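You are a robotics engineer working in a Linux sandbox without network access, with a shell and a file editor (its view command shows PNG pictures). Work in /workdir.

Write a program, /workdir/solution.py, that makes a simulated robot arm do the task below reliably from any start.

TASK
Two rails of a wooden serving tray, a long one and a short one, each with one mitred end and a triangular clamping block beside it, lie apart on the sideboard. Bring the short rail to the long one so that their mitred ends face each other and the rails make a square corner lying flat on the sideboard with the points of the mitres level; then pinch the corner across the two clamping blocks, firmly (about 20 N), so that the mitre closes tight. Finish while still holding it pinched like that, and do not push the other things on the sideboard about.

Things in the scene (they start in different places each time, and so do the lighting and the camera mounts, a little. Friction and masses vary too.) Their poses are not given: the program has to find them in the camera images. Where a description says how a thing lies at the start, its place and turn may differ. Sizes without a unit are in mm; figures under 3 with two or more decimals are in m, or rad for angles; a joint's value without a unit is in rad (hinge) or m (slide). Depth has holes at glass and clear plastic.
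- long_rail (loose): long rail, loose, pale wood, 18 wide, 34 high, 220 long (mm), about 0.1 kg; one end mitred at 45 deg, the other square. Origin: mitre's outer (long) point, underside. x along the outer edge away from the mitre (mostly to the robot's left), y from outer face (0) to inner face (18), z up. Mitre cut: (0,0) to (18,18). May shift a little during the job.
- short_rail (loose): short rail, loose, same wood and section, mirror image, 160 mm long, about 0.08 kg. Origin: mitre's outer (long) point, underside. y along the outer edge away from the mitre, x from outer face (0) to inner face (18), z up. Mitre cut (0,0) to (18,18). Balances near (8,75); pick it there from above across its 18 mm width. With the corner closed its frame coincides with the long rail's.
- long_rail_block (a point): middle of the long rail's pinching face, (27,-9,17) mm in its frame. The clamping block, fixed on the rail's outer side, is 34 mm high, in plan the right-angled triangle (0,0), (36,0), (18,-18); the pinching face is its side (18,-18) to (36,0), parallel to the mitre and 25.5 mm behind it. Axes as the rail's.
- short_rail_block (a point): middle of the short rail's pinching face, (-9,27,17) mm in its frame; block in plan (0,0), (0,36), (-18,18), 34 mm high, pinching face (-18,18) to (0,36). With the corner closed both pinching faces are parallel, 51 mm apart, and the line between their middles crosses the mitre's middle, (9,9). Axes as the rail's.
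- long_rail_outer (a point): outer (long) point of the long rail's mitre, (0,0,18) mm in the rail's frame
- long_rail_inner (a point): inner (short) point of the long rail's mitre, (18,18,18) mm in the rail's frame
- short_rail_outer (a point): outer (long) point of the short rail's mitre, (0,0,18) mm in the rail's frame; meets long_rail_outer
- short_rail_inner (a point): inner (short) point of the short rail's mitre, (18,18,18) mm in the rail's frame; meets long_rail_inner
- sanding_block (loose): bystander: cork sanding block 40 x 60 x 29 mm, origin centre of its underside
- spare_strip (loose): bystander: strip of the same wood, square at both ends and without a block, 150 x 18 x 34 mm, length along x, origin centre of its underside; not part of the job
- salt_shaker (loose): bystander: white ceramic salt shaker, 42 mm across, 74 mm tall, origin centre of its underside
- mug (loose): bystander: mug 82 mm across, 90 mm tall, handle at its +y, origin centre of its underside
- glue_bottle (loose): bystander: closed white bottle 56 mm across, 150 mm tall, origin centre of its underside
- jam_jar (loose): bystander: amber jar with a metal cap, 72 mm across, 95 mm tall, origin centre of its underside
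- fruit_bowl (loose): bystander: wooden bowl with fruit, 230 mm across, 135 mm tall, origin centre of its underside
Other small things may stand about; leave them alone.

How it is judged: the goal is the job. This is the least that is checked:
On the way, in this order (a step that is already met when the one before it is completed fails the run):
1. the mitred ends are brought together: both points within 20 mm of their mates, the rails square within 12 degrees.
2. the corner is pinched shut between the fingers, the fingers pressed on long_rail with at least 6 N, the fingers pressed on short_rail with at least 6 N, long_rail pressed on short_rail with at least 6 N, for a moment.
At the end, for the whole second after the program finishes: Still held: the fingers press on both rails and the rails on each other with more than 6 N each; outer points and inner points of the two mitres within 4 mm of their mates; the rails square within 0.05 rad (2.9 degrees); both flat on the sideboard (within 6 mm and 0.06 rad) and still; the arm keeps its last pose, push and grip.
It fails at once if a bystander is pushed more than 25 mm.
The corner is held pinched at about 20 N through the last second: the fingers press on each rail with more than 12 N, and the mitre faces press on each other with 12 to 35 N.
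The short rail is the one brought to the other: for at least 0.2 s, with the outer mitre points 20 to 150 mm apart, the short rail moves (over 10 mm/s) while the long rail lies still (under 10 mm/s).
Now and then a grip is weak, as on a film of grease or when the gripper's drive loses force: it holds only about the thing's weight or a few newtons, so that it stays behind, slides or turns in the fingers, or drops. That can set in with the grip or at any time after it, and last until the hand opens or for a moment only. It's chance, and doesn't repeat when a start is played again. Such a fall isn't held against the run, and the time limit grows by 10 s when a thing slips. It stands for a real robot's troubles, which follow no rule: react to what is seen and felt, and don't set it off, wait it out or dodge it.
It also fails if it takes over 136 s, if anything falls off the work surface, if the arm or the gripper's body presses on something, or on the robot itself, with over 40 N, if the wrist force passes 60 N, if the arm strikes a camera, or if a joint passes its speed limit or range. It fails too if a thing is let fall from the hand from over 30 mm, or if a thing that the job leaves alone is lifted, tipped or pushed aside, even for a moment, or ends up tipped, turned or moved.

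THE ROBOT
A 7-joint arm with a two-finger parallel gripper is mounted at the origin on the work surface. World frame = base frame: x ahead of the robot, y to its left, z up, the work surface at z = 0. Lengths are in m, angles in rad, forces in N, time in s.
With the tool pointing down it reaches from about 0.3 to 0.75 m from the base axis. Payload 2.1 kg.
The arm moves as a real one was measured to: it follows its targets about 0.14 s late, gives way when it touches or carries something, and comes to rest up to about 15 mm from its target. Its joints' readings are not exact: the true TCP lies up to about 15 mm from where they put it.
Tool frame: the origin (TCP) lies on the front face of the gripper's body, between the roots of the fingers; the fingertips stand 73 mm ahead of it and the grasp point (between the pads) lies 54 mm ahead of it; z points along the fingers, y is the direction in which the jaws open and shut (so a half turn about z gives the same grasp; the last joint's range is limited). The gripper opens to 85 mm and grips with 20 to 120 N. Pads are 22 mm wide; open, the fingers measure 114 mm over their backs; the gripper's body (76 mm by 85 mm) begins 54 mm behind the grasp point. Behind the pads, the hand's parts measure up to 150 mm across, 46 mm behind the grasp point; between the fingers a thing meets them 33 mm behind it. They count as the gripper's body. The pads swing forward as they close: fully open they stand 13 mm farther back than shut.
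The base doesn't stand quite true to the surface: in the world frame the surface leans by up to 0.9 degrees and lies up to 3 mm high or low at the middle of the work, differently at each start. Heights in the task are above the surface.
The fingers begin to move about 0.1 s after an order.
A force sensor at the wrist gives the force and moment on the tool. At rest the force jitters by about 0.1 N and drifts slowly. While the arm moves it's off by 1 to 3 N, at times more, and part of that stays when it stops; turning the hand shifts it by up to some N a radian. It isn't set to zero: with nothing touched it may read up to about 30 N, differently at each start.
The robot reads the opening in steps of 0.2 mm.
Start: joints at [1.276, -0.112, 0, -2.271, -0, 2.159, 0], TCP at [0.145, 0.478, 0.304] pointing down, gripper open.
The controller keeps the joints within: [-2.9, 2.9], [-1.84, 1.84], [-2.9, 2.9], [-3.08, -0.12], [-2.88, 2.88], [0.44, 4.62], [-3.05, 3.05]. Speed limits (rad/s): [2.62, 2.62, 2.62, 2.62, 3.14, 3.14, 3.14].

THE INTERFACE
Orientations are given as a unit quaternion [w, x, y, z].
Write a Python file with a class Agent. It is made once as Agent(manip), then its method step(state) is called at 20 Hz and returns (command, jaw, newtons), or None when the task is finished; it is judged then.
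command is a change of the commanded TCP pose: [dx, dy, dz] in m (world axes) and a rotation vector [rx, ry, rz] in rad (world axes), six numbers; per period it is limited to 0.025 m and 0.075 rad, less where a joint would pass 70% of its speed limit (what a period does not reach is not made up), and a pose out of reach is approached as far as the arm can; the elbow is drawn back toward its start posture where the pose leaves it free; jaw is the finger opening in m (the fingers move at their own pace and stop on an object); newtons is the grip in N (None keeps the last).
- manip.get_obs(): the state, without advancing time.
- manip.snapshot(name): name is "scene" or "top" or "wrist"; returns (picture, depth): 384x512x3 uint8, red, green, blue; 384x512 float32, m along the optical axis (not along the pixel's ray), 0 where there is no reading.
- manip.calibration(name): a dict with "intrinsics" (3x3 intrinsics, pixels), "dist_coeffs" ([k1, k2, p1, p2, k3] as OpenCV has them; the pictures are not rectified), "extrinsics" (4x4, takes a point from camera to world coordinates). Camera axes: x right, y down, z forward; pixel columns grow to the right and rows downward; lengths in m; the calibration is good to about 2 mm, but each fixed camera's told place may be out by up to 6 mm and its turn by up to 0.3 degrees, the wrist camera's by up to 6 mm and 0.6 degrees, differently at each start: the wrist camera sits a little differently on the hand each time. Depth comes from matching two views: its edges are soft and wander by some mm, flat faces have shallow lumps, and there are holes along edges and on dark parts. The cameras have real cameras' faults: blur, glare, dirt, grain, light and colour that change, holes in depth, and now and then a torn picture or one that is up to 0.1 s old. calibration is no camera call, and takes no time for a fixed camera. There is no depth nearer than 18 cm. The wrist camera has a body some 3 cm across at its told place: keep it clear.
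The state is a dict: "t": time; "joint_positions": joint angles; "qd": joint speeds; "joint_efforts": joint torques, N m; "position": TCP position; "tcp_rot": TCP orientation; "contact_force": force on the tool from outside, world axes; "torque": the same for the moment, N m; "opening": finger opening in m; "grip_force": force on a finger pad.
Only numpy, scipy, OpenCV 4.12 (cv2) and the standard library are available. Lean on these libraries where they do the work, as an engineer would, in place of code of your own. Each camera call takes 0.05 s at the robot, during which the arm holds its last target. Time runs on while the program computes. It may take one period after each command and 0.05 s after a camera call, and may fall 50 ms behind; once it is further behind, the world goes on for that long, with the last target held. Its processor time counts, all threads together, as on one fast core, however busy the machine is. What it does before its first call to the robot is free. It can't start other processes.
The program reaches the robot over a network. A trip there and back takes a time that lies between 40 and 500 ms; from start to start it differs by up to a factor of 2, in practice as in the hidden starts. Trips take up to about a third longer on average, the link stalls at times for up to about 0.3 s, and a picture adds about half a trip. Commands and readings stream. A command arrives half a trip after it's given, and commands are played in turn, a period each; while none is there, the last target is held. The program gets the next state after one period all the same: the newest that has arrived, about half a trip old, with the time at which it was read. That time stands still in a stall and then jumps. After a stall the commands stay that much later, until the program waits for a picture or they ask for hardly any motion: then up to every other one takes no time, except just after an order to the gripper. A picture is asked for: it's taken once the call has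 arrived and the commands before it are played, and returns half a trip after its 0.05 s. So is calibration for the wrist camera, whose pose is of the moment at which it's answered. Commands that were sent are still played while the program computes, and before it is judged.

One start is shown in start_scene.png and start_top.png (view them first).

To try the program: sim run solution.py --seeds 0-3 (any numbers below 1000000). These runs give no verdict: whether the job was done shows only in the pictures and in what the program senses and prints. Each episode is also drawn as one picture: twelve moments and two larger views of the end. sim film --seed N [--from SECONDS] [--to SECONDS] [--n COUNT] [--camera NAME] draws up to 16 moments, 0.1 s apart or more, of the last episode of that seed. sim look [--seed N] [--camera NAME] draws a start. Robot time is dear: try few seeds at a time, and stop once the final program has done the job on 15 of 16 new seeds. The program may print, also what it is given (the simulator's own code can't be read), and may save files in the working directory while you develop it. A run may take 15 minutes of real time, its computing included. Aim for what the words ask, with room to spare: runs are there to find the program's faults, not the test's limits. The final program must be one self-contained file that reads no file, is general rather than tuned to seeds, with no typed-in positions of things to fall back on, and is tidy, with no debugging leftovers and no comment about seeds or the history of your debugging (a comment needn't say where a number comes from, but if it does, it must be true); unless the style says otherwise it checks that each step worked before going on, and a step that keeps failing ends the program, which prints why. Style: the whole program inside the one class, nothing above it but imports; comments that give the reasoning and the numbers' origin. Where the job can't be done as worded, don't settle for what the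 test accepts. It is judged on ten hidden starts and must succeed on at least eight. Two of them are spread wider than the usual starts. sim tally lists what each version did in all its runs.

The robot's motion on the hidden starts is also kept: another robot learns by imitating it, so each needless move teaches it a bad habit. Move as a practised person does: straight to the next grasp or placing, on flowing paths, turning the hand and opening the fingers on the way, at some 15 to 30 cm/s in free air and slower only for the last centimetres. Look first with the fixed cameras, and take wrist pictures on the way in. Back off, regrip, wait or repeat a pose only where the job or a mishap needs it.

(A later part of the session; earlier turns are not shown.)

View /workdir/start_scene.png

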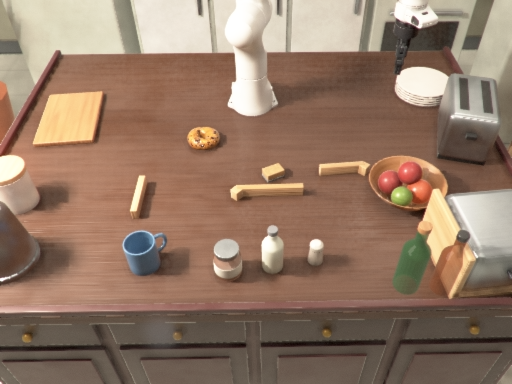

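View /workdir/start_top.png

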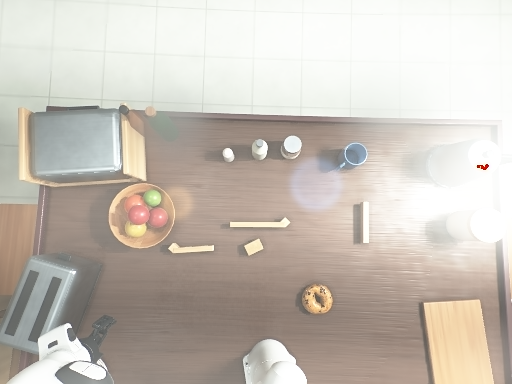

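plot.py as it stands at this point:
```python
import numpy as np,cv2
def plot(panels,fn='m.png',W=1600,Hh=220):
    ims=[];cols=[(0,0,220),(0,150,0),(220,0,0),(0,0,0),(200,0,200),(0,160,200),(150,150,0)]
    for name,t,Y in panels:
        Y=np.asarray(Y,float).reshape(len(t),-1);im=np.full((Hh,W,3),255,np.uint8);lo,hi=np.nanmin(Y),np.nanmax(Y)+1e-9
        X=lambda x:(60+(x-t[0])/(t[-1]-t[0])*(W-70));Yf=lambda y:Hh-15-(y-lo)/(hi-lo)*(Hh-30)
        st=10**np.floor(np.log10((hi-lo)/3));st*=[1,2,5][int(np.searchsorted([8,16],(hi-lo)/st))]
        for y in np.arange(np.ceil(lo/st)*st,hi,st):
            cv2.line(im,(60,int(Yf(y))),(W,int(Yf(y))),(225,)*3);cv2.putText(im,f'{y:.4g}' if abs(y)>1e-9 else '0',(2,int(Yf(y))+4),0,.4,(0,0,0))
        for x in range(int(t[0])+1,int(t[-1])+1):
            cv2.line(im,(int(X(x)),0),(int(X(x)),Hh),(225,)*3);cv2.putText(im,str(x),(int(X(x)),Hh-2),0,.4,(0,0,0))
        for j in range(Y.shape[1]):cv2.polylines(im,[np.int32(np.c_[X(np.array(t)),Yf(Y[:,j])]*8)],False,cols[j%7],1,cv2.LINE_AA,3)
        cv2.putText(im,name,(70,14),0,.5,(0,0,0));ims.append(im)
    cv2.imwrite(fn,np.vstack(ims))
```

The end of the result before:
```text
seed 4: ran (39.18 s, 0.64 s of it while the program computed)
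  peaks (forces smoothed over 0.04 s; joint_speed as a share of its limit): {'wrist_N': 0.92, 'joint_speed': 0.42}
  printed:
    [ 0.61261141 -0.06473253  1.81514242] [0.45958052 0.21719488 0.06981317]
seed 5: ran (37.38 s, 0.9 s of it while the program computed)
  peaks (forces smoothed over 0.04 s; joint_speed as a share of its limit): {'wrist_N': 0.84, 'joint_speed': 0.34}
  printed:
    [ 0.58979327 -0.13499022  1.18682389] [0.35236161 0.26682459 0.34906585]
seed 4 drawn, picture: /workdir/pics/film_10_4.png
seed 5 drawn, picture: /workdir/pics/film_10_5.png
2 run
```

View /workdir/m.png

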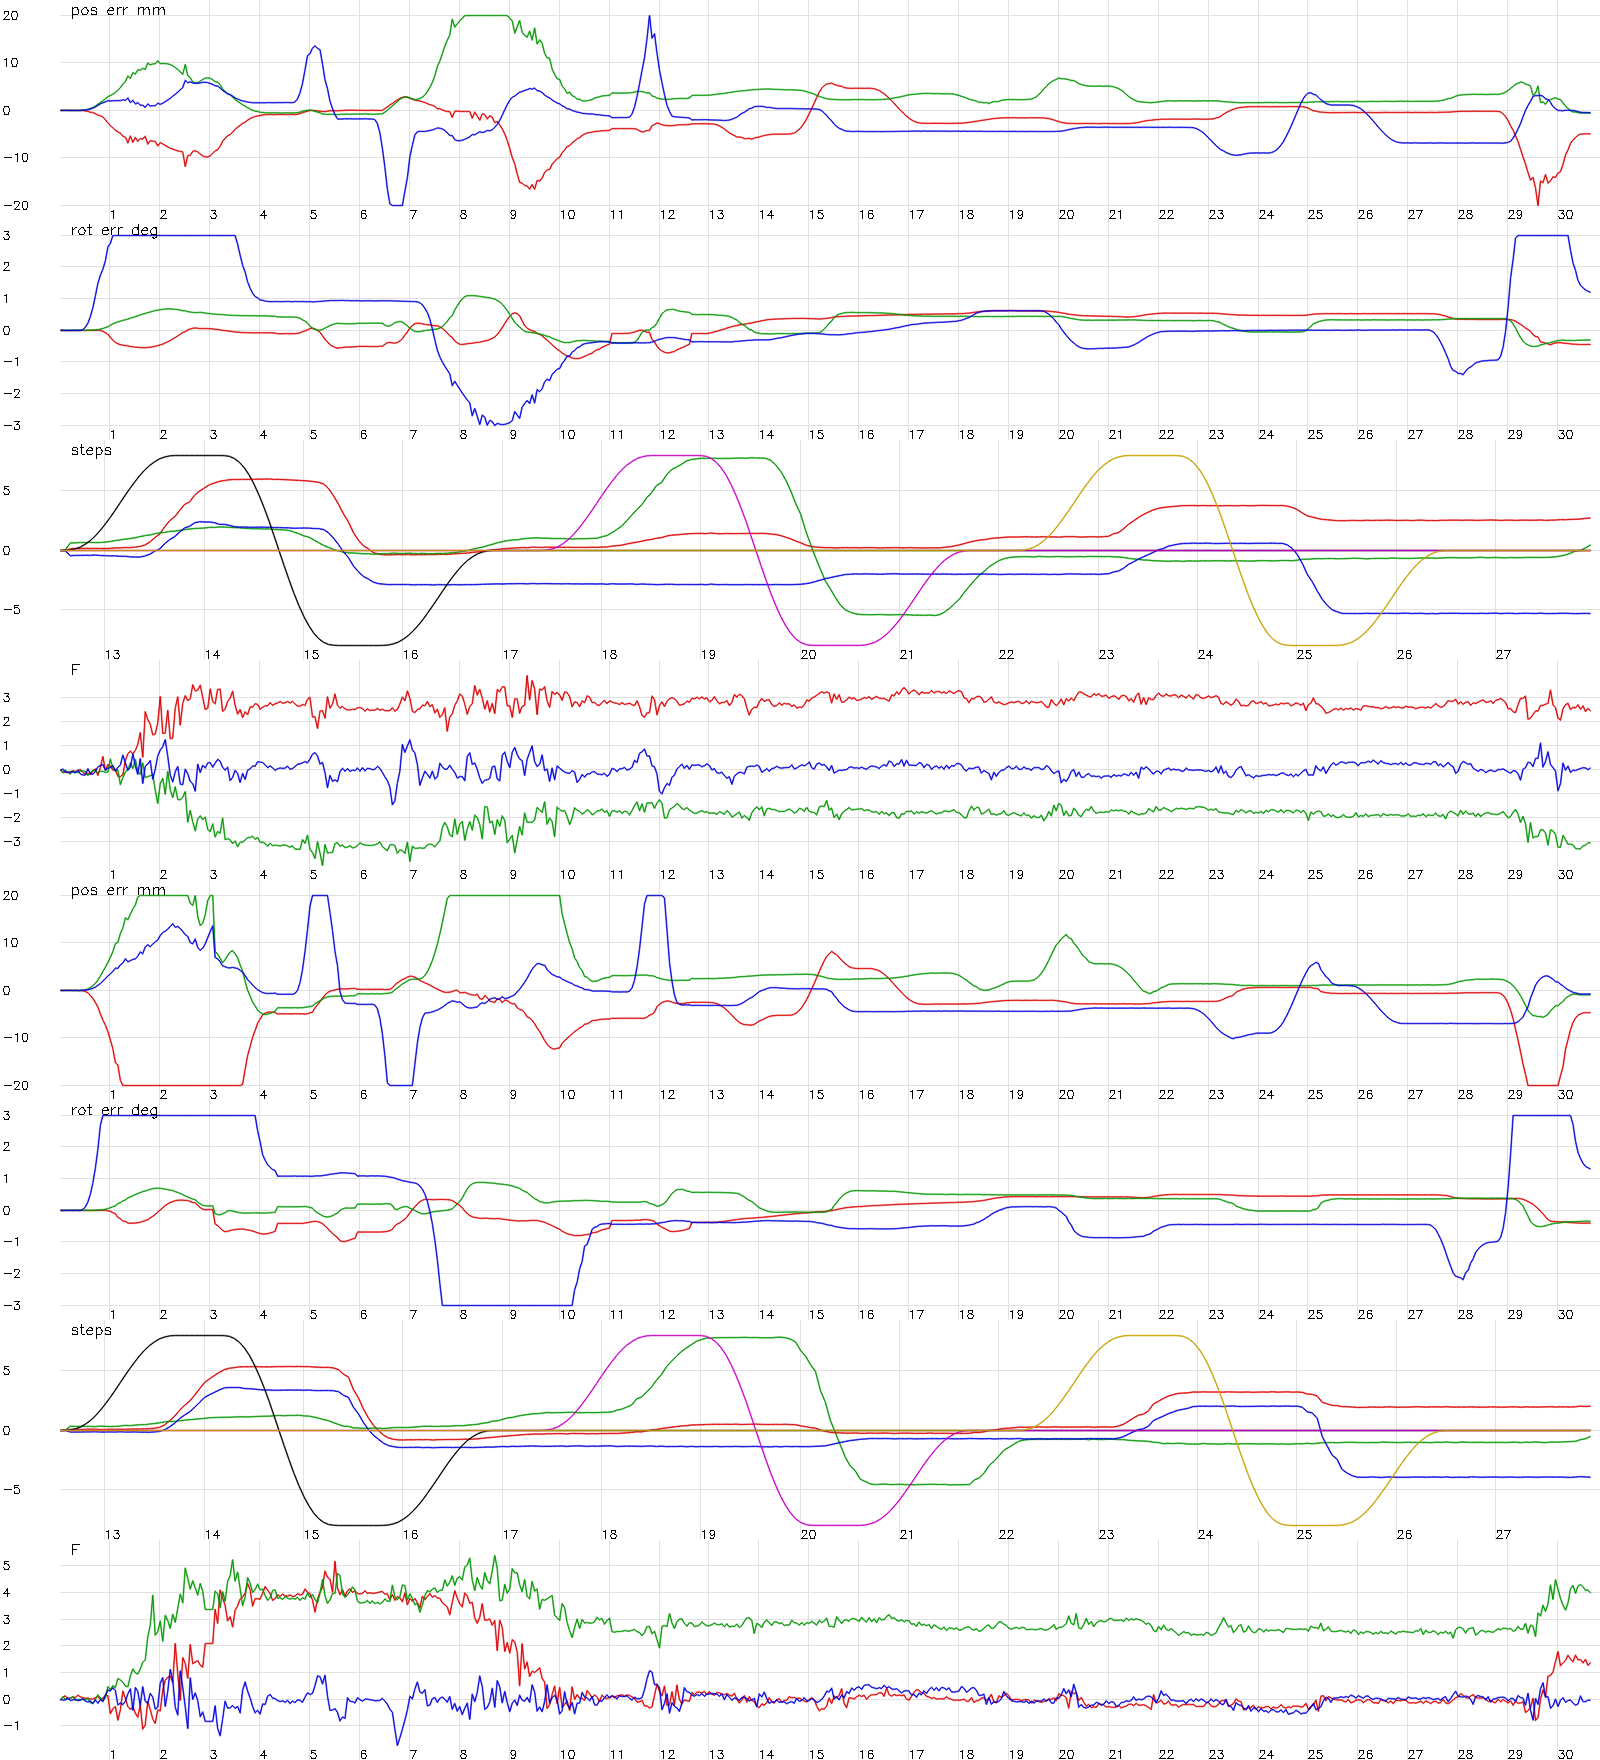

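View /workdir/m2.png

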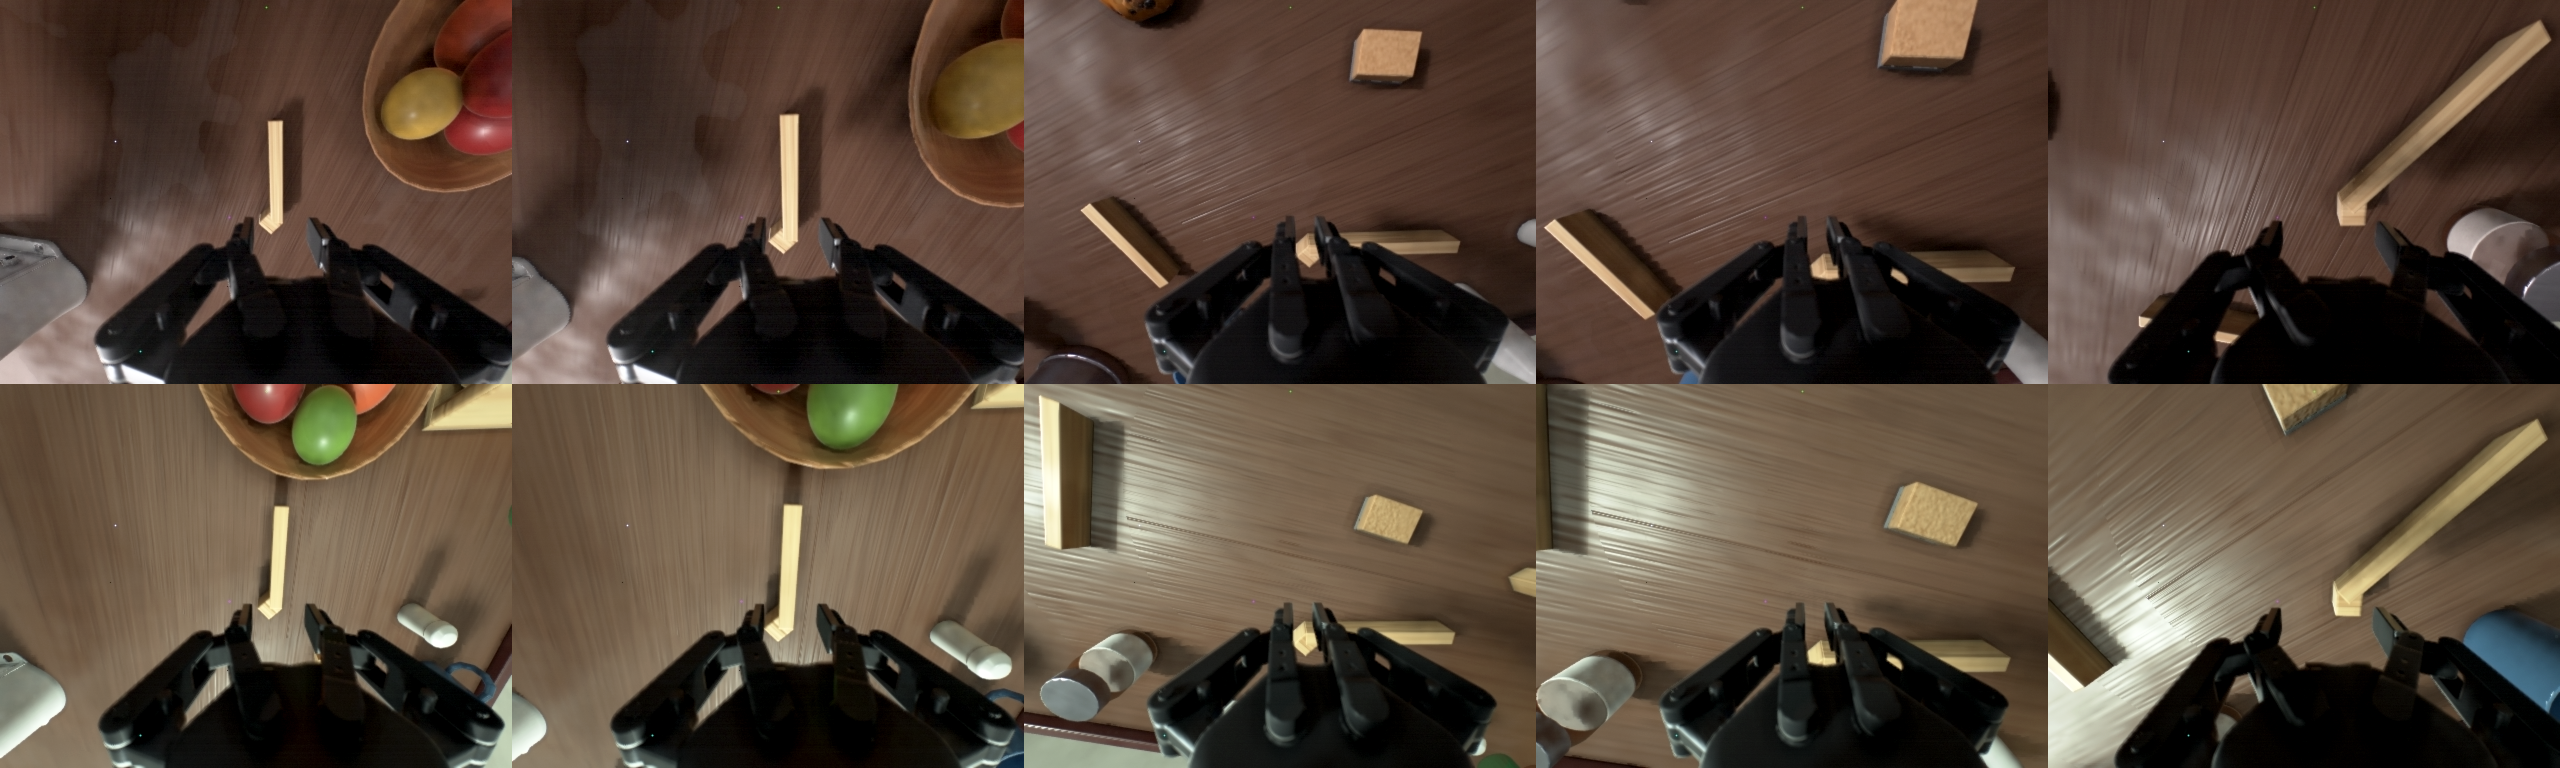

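```bash
cd /workdir; cat > kin.py <<'E'
import numpy as np
from scipy.spatial.transform import Rotation as Rot
DH=[(0,.333,0),(0,0,-1),(0,.316,1),(.0825,0,1),(-.0825,.384,-1),(0,0,1),(.088,0,1)]
def fk(q,tool=0.):
    T=np.eye(4);z=[];o=[]
    for (a,d,s),t in zip(DH,q):
        c=1-abs(s);ct,st=np.cos(t),np.sin(t)
        T=T@np.array([[ct,-st,0,a],[st*c,ct*c,-s,-s*d],[st*s,ct*s,c,c*d],[0,0,0,1]]);z.append(T[:3,2]);o.append(T[:3,3])
    p=T[:3,3]+T[:3,2]*tool;z=np.array(z)
    return p,T[:3,:3],np.vstack([np.cross(z,p-np.array(o)).T,z.T])
E
cat > v4.py <<'E'
import pickle,glob,numpy as np,cv2
from kin import *
from plot import plot
np.set_printoptions(precision=4,suppress=True,linewidth=150)
pan=[]
for f in sorted(glob.glob('data/a_*')):
    log,pics=pickle.load(open(f,'rb'))
    for l in log[::150]:
        s=l[0];p,R,J=fk(s['joint_positions']);print(R.T@(s['position']-p),(Rot.from_matrix(R).inv()*Rot.from_quat(s['tcp_rot'],scalar_first=True)).as_rotvec(),s['joint_positions'])
    tool=(R.T@(s['position']-p))[2]
    q=np.array([l[0]['joint_positions'] for l in log]);qc=q[0].copy();Q=[]
    for s,c in log:
        for _ in range(3):
            p,R,J=fk(qc,tool);e=np.r_[c[:3]-p,(Rot.from_euler('z',c[3])*Rot.from_euler('x',np.pi)*Rot.from_matrix(R).inv()).as_rotvec()]
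            Ji=np.linalg.pinv(J);qc=qc+Ji@e+.03*(np.eye(7)-Ji@J)@(q[0]-qc)
        Q.append(qc)
    Q=np.array(Q);lag=10;Qs=np.r_[np.tile(Q[0],(lag,1)),Q[:-lag]];t=np.arange(len(q))*.05
    E=np.clip((Qs-q)*1e3,-25,25)
    pan+=[('e 2 4 6',t,E[:,[1,3,5]]),('qd',t,np.clip(np.array([l[0]['qd'] for l in log])[:,[1,3,5]],-.03,.03)),('e 1 3 5 7',t,E[:,[0,2,4,6]]),('qd',t,np.clip(np.array([l[0]['qd'] for l in log])[:,[0,2,4,6]],-.03,.03))]
    print([ (round(x[1]['t'],2)) for x in pics]); print(np.diff([l[0]['t'] for l in log])[:100])
plot(pan)
E
python3 v4.py
```

View /workdir/m.png

```text
[ 0.     -0.      0.2078] [ 0.  0. -0.] [ 1.276  -0.1111 -0.0011 -2.2702  0.      2.1591 -0.    ]
[-0.      0.      0.2078] [-0. -0.  0.] [ 0.8319 -0.0504 -0.0459 -2.4263  0.      2.3774  1.9985]
[-0.     -0.      0.2078] [ 0. -0.  0.] [-0.1062  0.2603 -0.0714 -2.2776  0.0441  2.5372  0.174 ]
[-0.     -0.      0.2078] [ 0. -0.  0.] [-0.1675  0.2604 -0.0163 -2.288   0.0223  2.5411  0.1826]
[-0.     -0.      0.2078] [ 0. -0.  0.] [-0.1311  0.3684 -0.0762 -2.1086  0.0365  2.4828  0.7905]
[6.03, 8.39, 14.26, 16.71, 35.67]
[1.25   0.0667 0.0333 0.0667 0.05   0.0416 0.0584 0.05   0.05   0.0416 0.0584 0.0333 0.0667 0.0416 0.0417 0.0583 0.0584 0.05   0.0416 0.0584 0.05
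 0.05   0.05   0.05   0.0416 0.05   0.0334 0.075  0.0333 0.0667 0.0416 0.0584 0.05   0.0583 0.0333 0.0584 0.05   0.05   0.0416 0.0584 0.05   0.05
 0.05   0.05   0.05   0.05   0.05   0.05   0.05   0.0166 0.075  0.05   0.0584 0.05   0.05   0.05   0.05   0.05   0.05   0.05   0.05   0.05   0.0416
 0.05   0.0584 0.05   0.05   0.0416 0.05   0.0584 0.05   0.05   0.05   0.0416 0.0584 0.05   0.05   0.0583 0.025  0.075  0.0417 0.05   0.05   0.05
 0.05   0.05   0.8583 0.05   0.05   0.0417 0.0583 0.0417 0.05   0.05   0.05   0.0583 0.05   0.0333 0.0417 0.075 ]
[-0.     -0.      0.2078] [ 0.  0. -0.] [ 1.276  -0.111  -0.0011 -2.2702  0.      2.1591 -0.    ]
[-0.      0.      0.2078] [-0. -0.  0.] [ 0.633   0.1376 -0.0711 -2.1863  0.0198  2.3272  2.0361]
[ 0.     -0.      0.2078] [0. 0. 0.] [-0.0842  0.2828 -0.0451 -2.2419  0.0198  2.5255 -0.3819]
[ 0.     -0.      0.2078] [0. 0. 0.] [-0.1253  0.2828 -0.0108 -2.2531  0.0189  2.5282 -0.3877]
[-0.     -0.      0.2078] [ 0. -0.  0.] [-0.049   0.3654 -0.0572 -2.1073  0.0256  2.4801  0.1951]
[6.31, 8.99, 15.28, 17.99, 37.23]
[1.125  0.0833 0.0417 0.0667 0.0416 0.0584 0.0333 0.0417 0.0833 0.05   0.0333 0.0584 0.0416 0.05   0.0584 0.0166 0.05   0.075  0.0584 0.05   0.05
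 0.025  0.0833 0.025  0.05   0.025  0.0917 0.05   0.05   0.0583 0.0417 0.0333 0.075  0.0167 0.05   0.075  0.05   0.05   0.0583 0.0417 0.05   0.0583
 0.05   0.0417 0.0416 0.0667 0.0417 0.05   0.05   0.05   0.0416 0.0584 0.0416 0.0167 0.0833 0.0584 0.0333 0.0167 0.     0.     0.     0.2416 0.0417
 0.05   0.0667 0.0416 0.0584 0.0583 0.0417 0.0583 0.0417 0.05   0.0416 0.0584 0.0583 0.0417 0.05   0.0416 0.0584 0.0416 0.0667 0.0417 0.05   0.05
 0.0583 0.05   1.3417 0.0416 0.0584 0.0416 0.05   0.0417 0.0667 0.05   0.0416 0.05   0.0417 0.05   0.0417 0.05  ]
```

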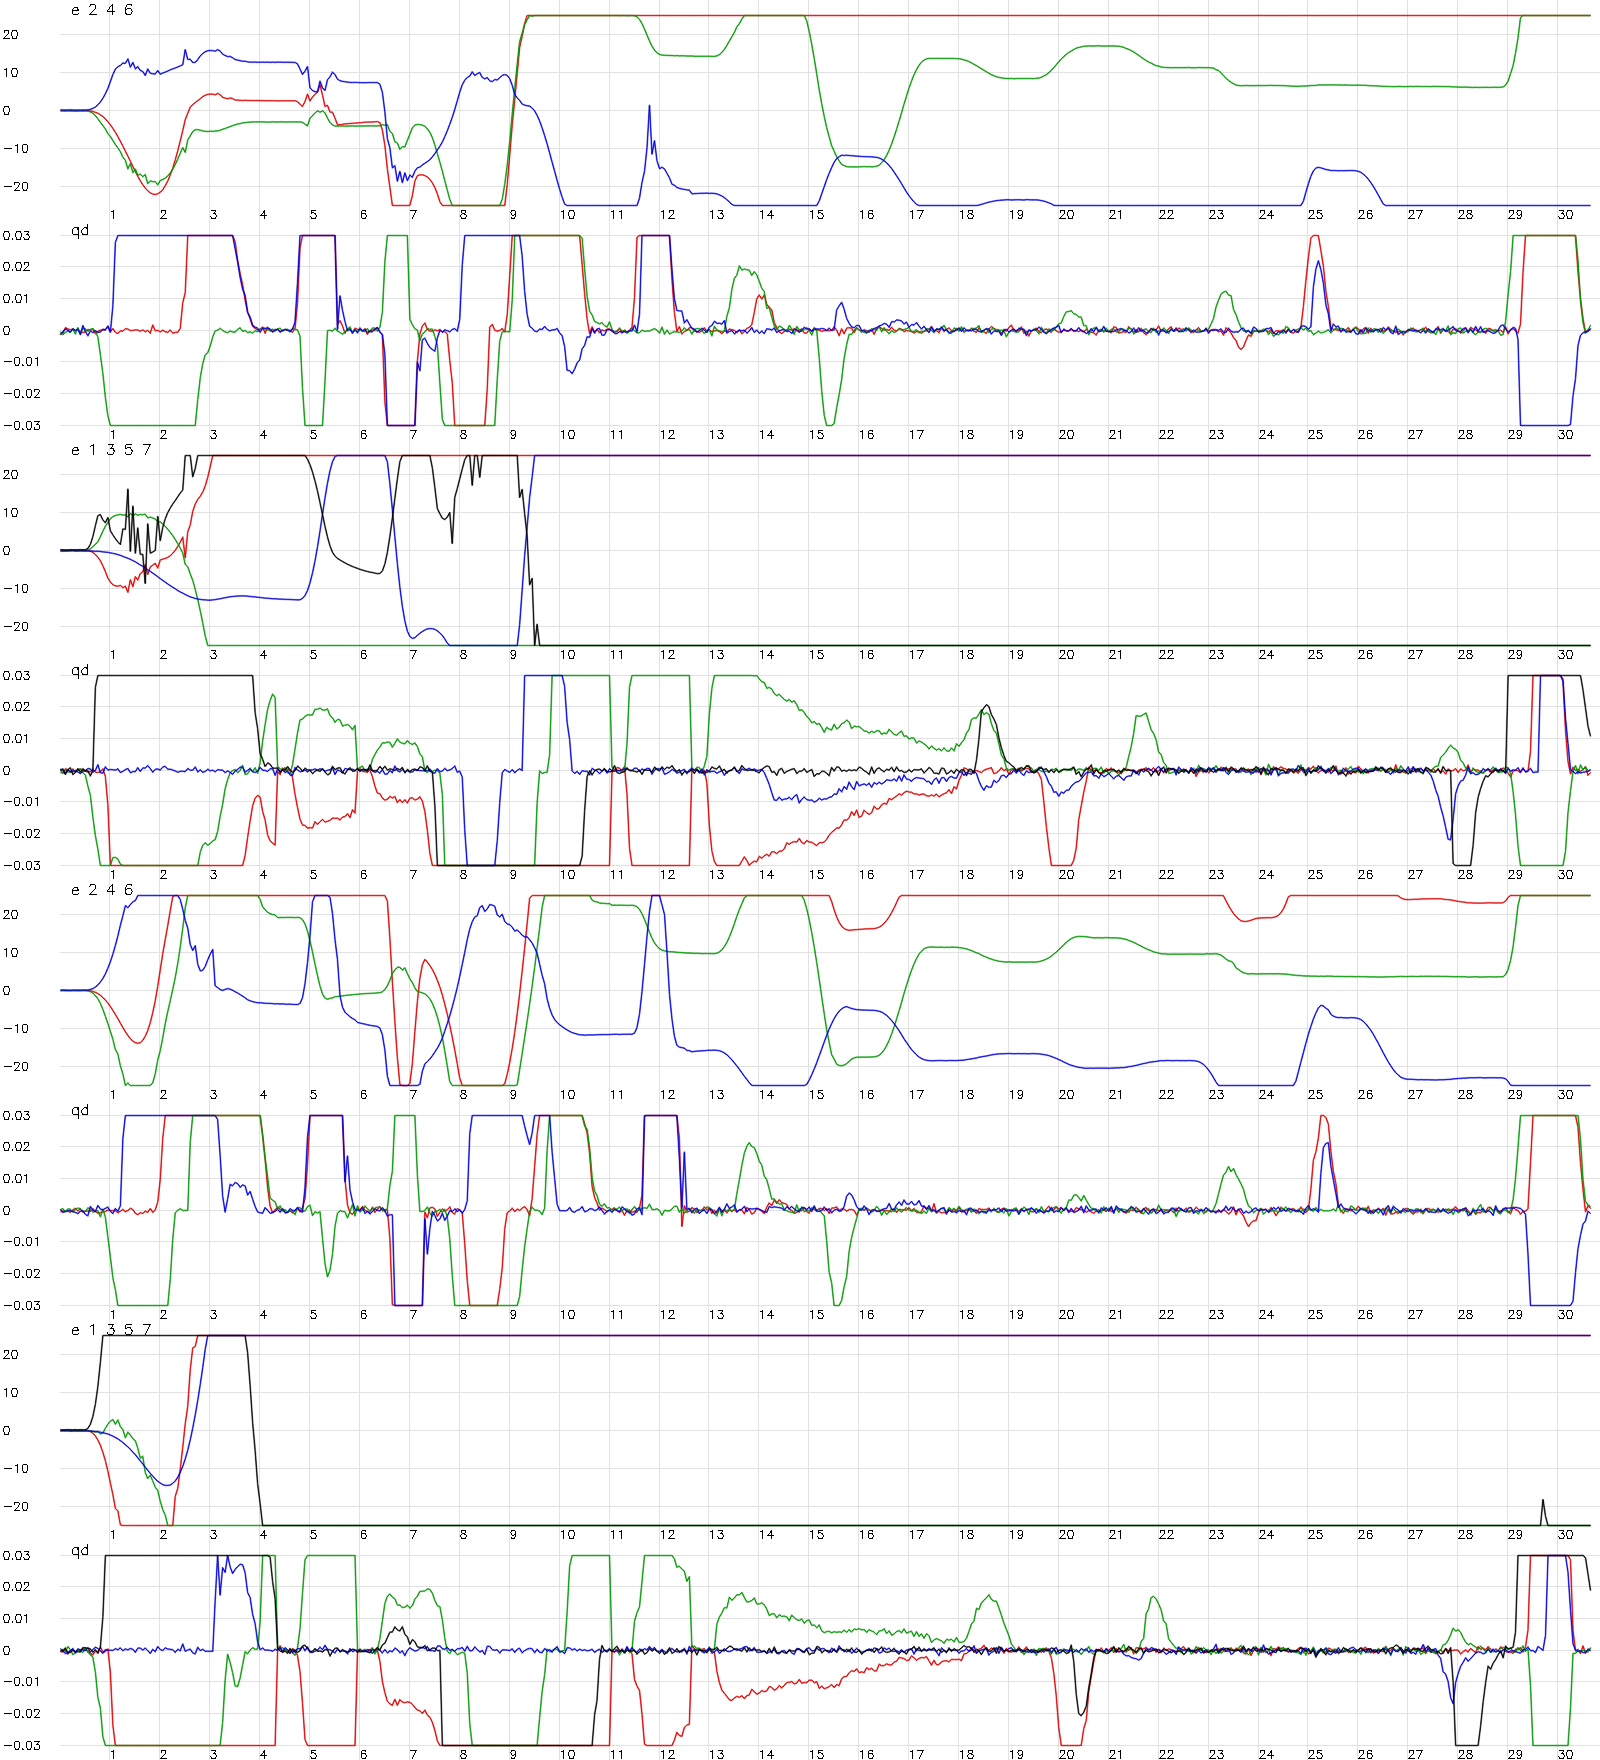

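```bash
cd /workdir; cat > v5.py <<'E'
import pickle,glob,numpy as np,cv2
from kin import *
from plot import plot
np.set_printoptions(precision=4,suppress=True,linewidth=150)
def simq(log,k,mask):
    q0=log[0][0]['joint_positions'];qc=q0.copy();Q=[]
    for s,c in log:
        for it in range(2):
            p,R,J=fk(qc,.2078);e=np.r_[c[:3]-p,(Rot.from_euler('z',c[3])*Rot.from_euler('x',np.pi)*Rot.from_matrix(R).inv()).as_rotvec()]
            Ji=np.linalg.pinv(J);qc=qc+Ji@e+(it==0)*k*(np.eye(7)-Ji@J)@((q0-qc)*mask)
        Q.append(qc)
    return np.array(Q)
pan=[]
for f in sorted(glob.glob('data/a_*')):
    log,pics=pickle.load(open(f,'rb'));q=np.array([l[0]['joint_positions'] for l in log]);best=(9,)
    for mask in ([0,0,1,0,0,0,0],[0,1,1,1,1,1,0],[0,0,1,0,1,0,0]):
      for k in (.02,.03,.04,.05,.07,.1):
        Q=simq(log,k,np.array(mask));lag=10;Qs=np.r_[np.tile(Q[0],(lag,1)),Q[:-lag]];r=np.std((Qs-q)[:,2]);print(mask,k,round(r,4))
        if r<best[0]:best=(r,Qs)
    Qs=best[1];t=np.arange(len(q))*.05
    E=np.clip((Qs-q)*1e3,-25,25)
    pan+=[('q3',t,np.c_[Qs[:,2],q[:,2]]),('e 2 4 6',t,E[:,[1,3,5]]),('e 1 3 5 7',t,E[:,[0,2,4,6]])]
plot(pan,Hh=280)
E
python3 v5.py
```

View /workdir/m.png

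```text
[0, 0, 1, 0, 0, 0, 0] 0.02 0.0408
[0, 0, 1, 0, 0, 0, 0] 0.03 0.0157
[0, 0, 1, 0, 0, 0, 0] 0.04 0.0097
[0, 0, 1, 0, 0, 0, 0] 0.05 0.0199
[0, 0, 1, 0, 0, 0, 0] 0.07 0.0365
[0, 0, 1, 0, 0, 0, 0] 0.1 0.0514
[0, 1, 1, 1, 1, 1, 0] 0.02 0.0346
[0, 1, 1, 1, 1, 1, 0] 0.03 0.011
[0, 1, 1, 1, 1, 1, 0] 0.04 0.0118
[0, 1, 1, 1, 1, 1, 0] 0.05 0.0228
[0, 1, 1, 1, 1, 1, 0] 0.07 0.0386
[0, 1, 1, 1, 1, 1, 0] 0.1 0.0526
[0, 0, 1, 0, 1, 0, 0] 0.02 0.0361
[0, 0, 1, 0, 1, 0, 0] 0.03 0.012
[0, 0, 1, 0, 1, 0, 0] 0.04 0.0111
[0, 0, 1, 0, 1, 0, 0] 0.05 0.022
[0, 0, 1, 0, 1, 0, 0] 0.07 0.038
[0, 0, 1, 0, 1, 0, 0] 0.1 0.0523
[0, 0, 1, 0, 0, 0, 0] 0.02 0.0223
[0, 0, 1, 0, 0, 0, 0] 0.03 0.0103
[0, 0, 1, 0, 0, 0, 0] 0.04 0.013
[0, 0, 1, 0, 0, 0, 0] 0.05 0.0195
[0, 0, 1, 0, 0, 0, 0] 0.07 0.0293
[0, 0, 1, 0, 0, 0, 0] 0.1 0.0379
[0, 1, 1, 1, 1, 1, 0] 0.02 0.0207
[0, 1, 1, 1, 1, 1, 0] 0.03 0.0105
[0, 1, 1, 1, 1, 1, 0] 0.04 0.015
[0, 1, 1, 1, 1, 1, 0] 0.05 0.0213
[0, 1, 1, 1, 1, 1, 0] 0.07 0.0306
[0, 1, 1, 1, 1, 1, 0] 0.1 0.0387
[0, 0, 1, 0, 1, 0, 0] 0.02 0.0216
[0, 0, 1, 0, 1, 0, 0] 0.03 0.0104
[0, 0, 1, 0, 1, 0, 0] 0.04 0.0142
[0, 0, 1, 0, 1, 0, 0] 0.05 0.0206
[0, 0, 1, 0, 1, 0, 0] 0.07 0.03
[0, 0, 1, 0, 1, 0, 0] 0.1 0.0383
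```

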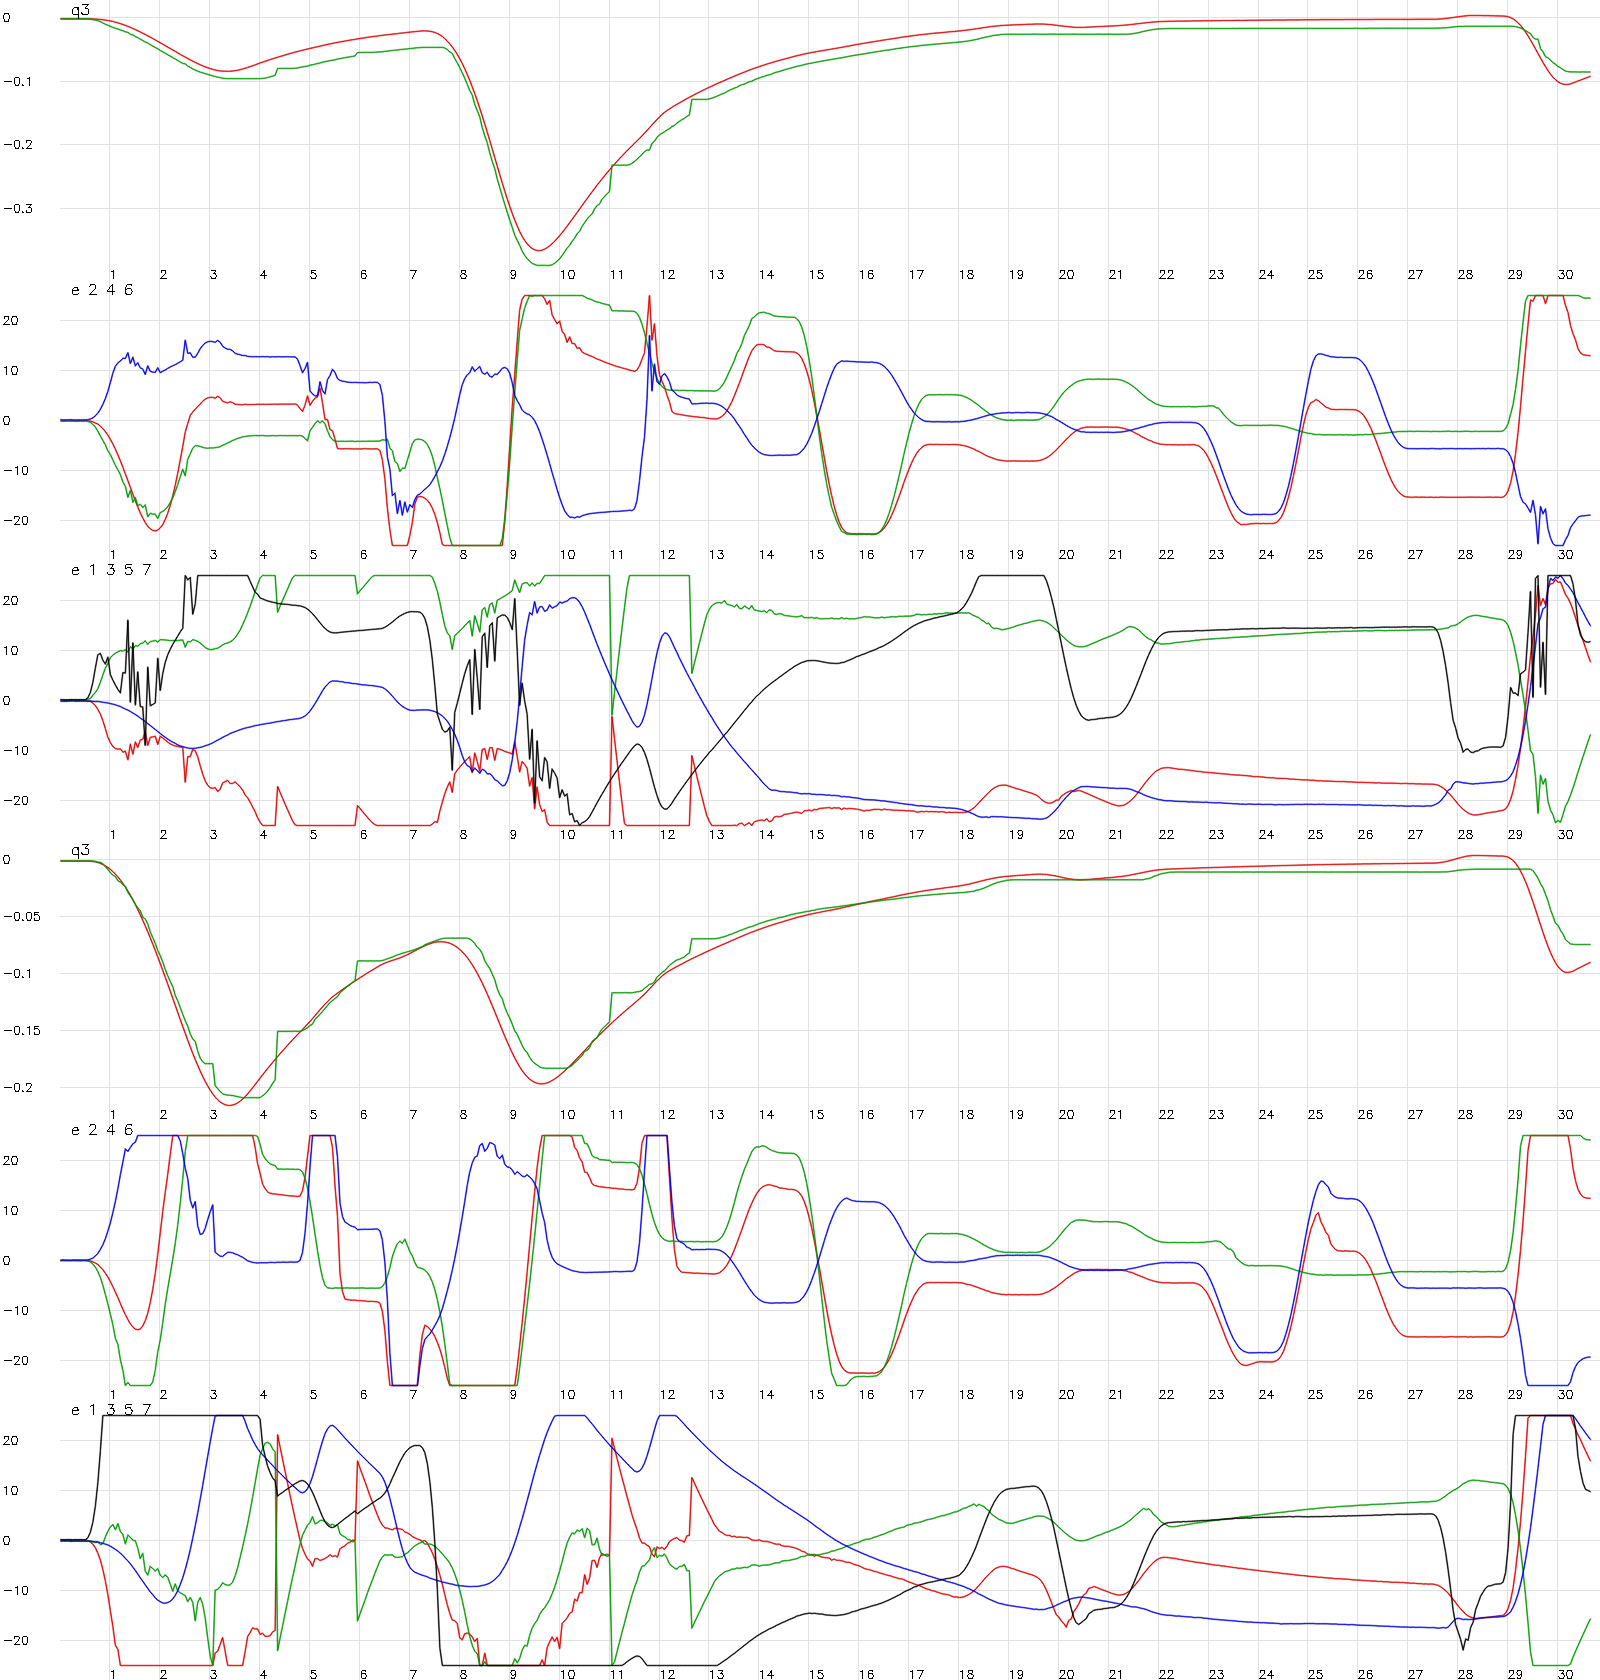

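```bash
cd /workdir; cat > v6.py <<'E'
import pickle,glob,numpy as np,cv2
from kin import *
from plot import plot
exec(open('v5.py').read().split('pan=[]')[0])
pan=[]
for f in sorted(glob.glob('data/a_*')):
    log,pics=pickle.load(open(f,'rb'));q=np.array([l[0]['joint_positions'] for l in log]);tau=np.array([l[0]['joint_efforts'] for l in log]);qd=np.array([l[0]['qd'] for l in log])
    Q=simq(log,.035,np.array([0,1,1,1,1,1,0]));lag=8;Qs=np.r_[np.tile(Q[0],(lag,1)),Q[:-lag]];t=np.arange(len(q))*.05
    k=(t>13)&(t<28.5)
    Kq=np.diag([40,30,50,25,35,25,10.]);
    pan+=[('tau 246',t[k],(tau-tau[k].mean(0))[k][:,[1,3,5]])]
    for kx in (400,750):
        T=np.array([(Kq+(J:=fk(a,.107)[2]).T@np.diag([kx]*3+[15]*3)@J)@(b-a) for a,b in zip(q,Qs)])
        pan+=[(f'Ke 246 {kx}',t[k],T[k][:,[1,3,5]])]
    pan+=[('tau 1357',t[k],(tau-tau[k].mean(0))[k][:,[0,2,4,6]]),('Ke 1357',t[k],T[k][:,[0,2,4,6]]),('qd',t[k],qd[k])]
    break
plot(pan,Hh=260)
E
python3 v6.py
```

View /workdir/m.png

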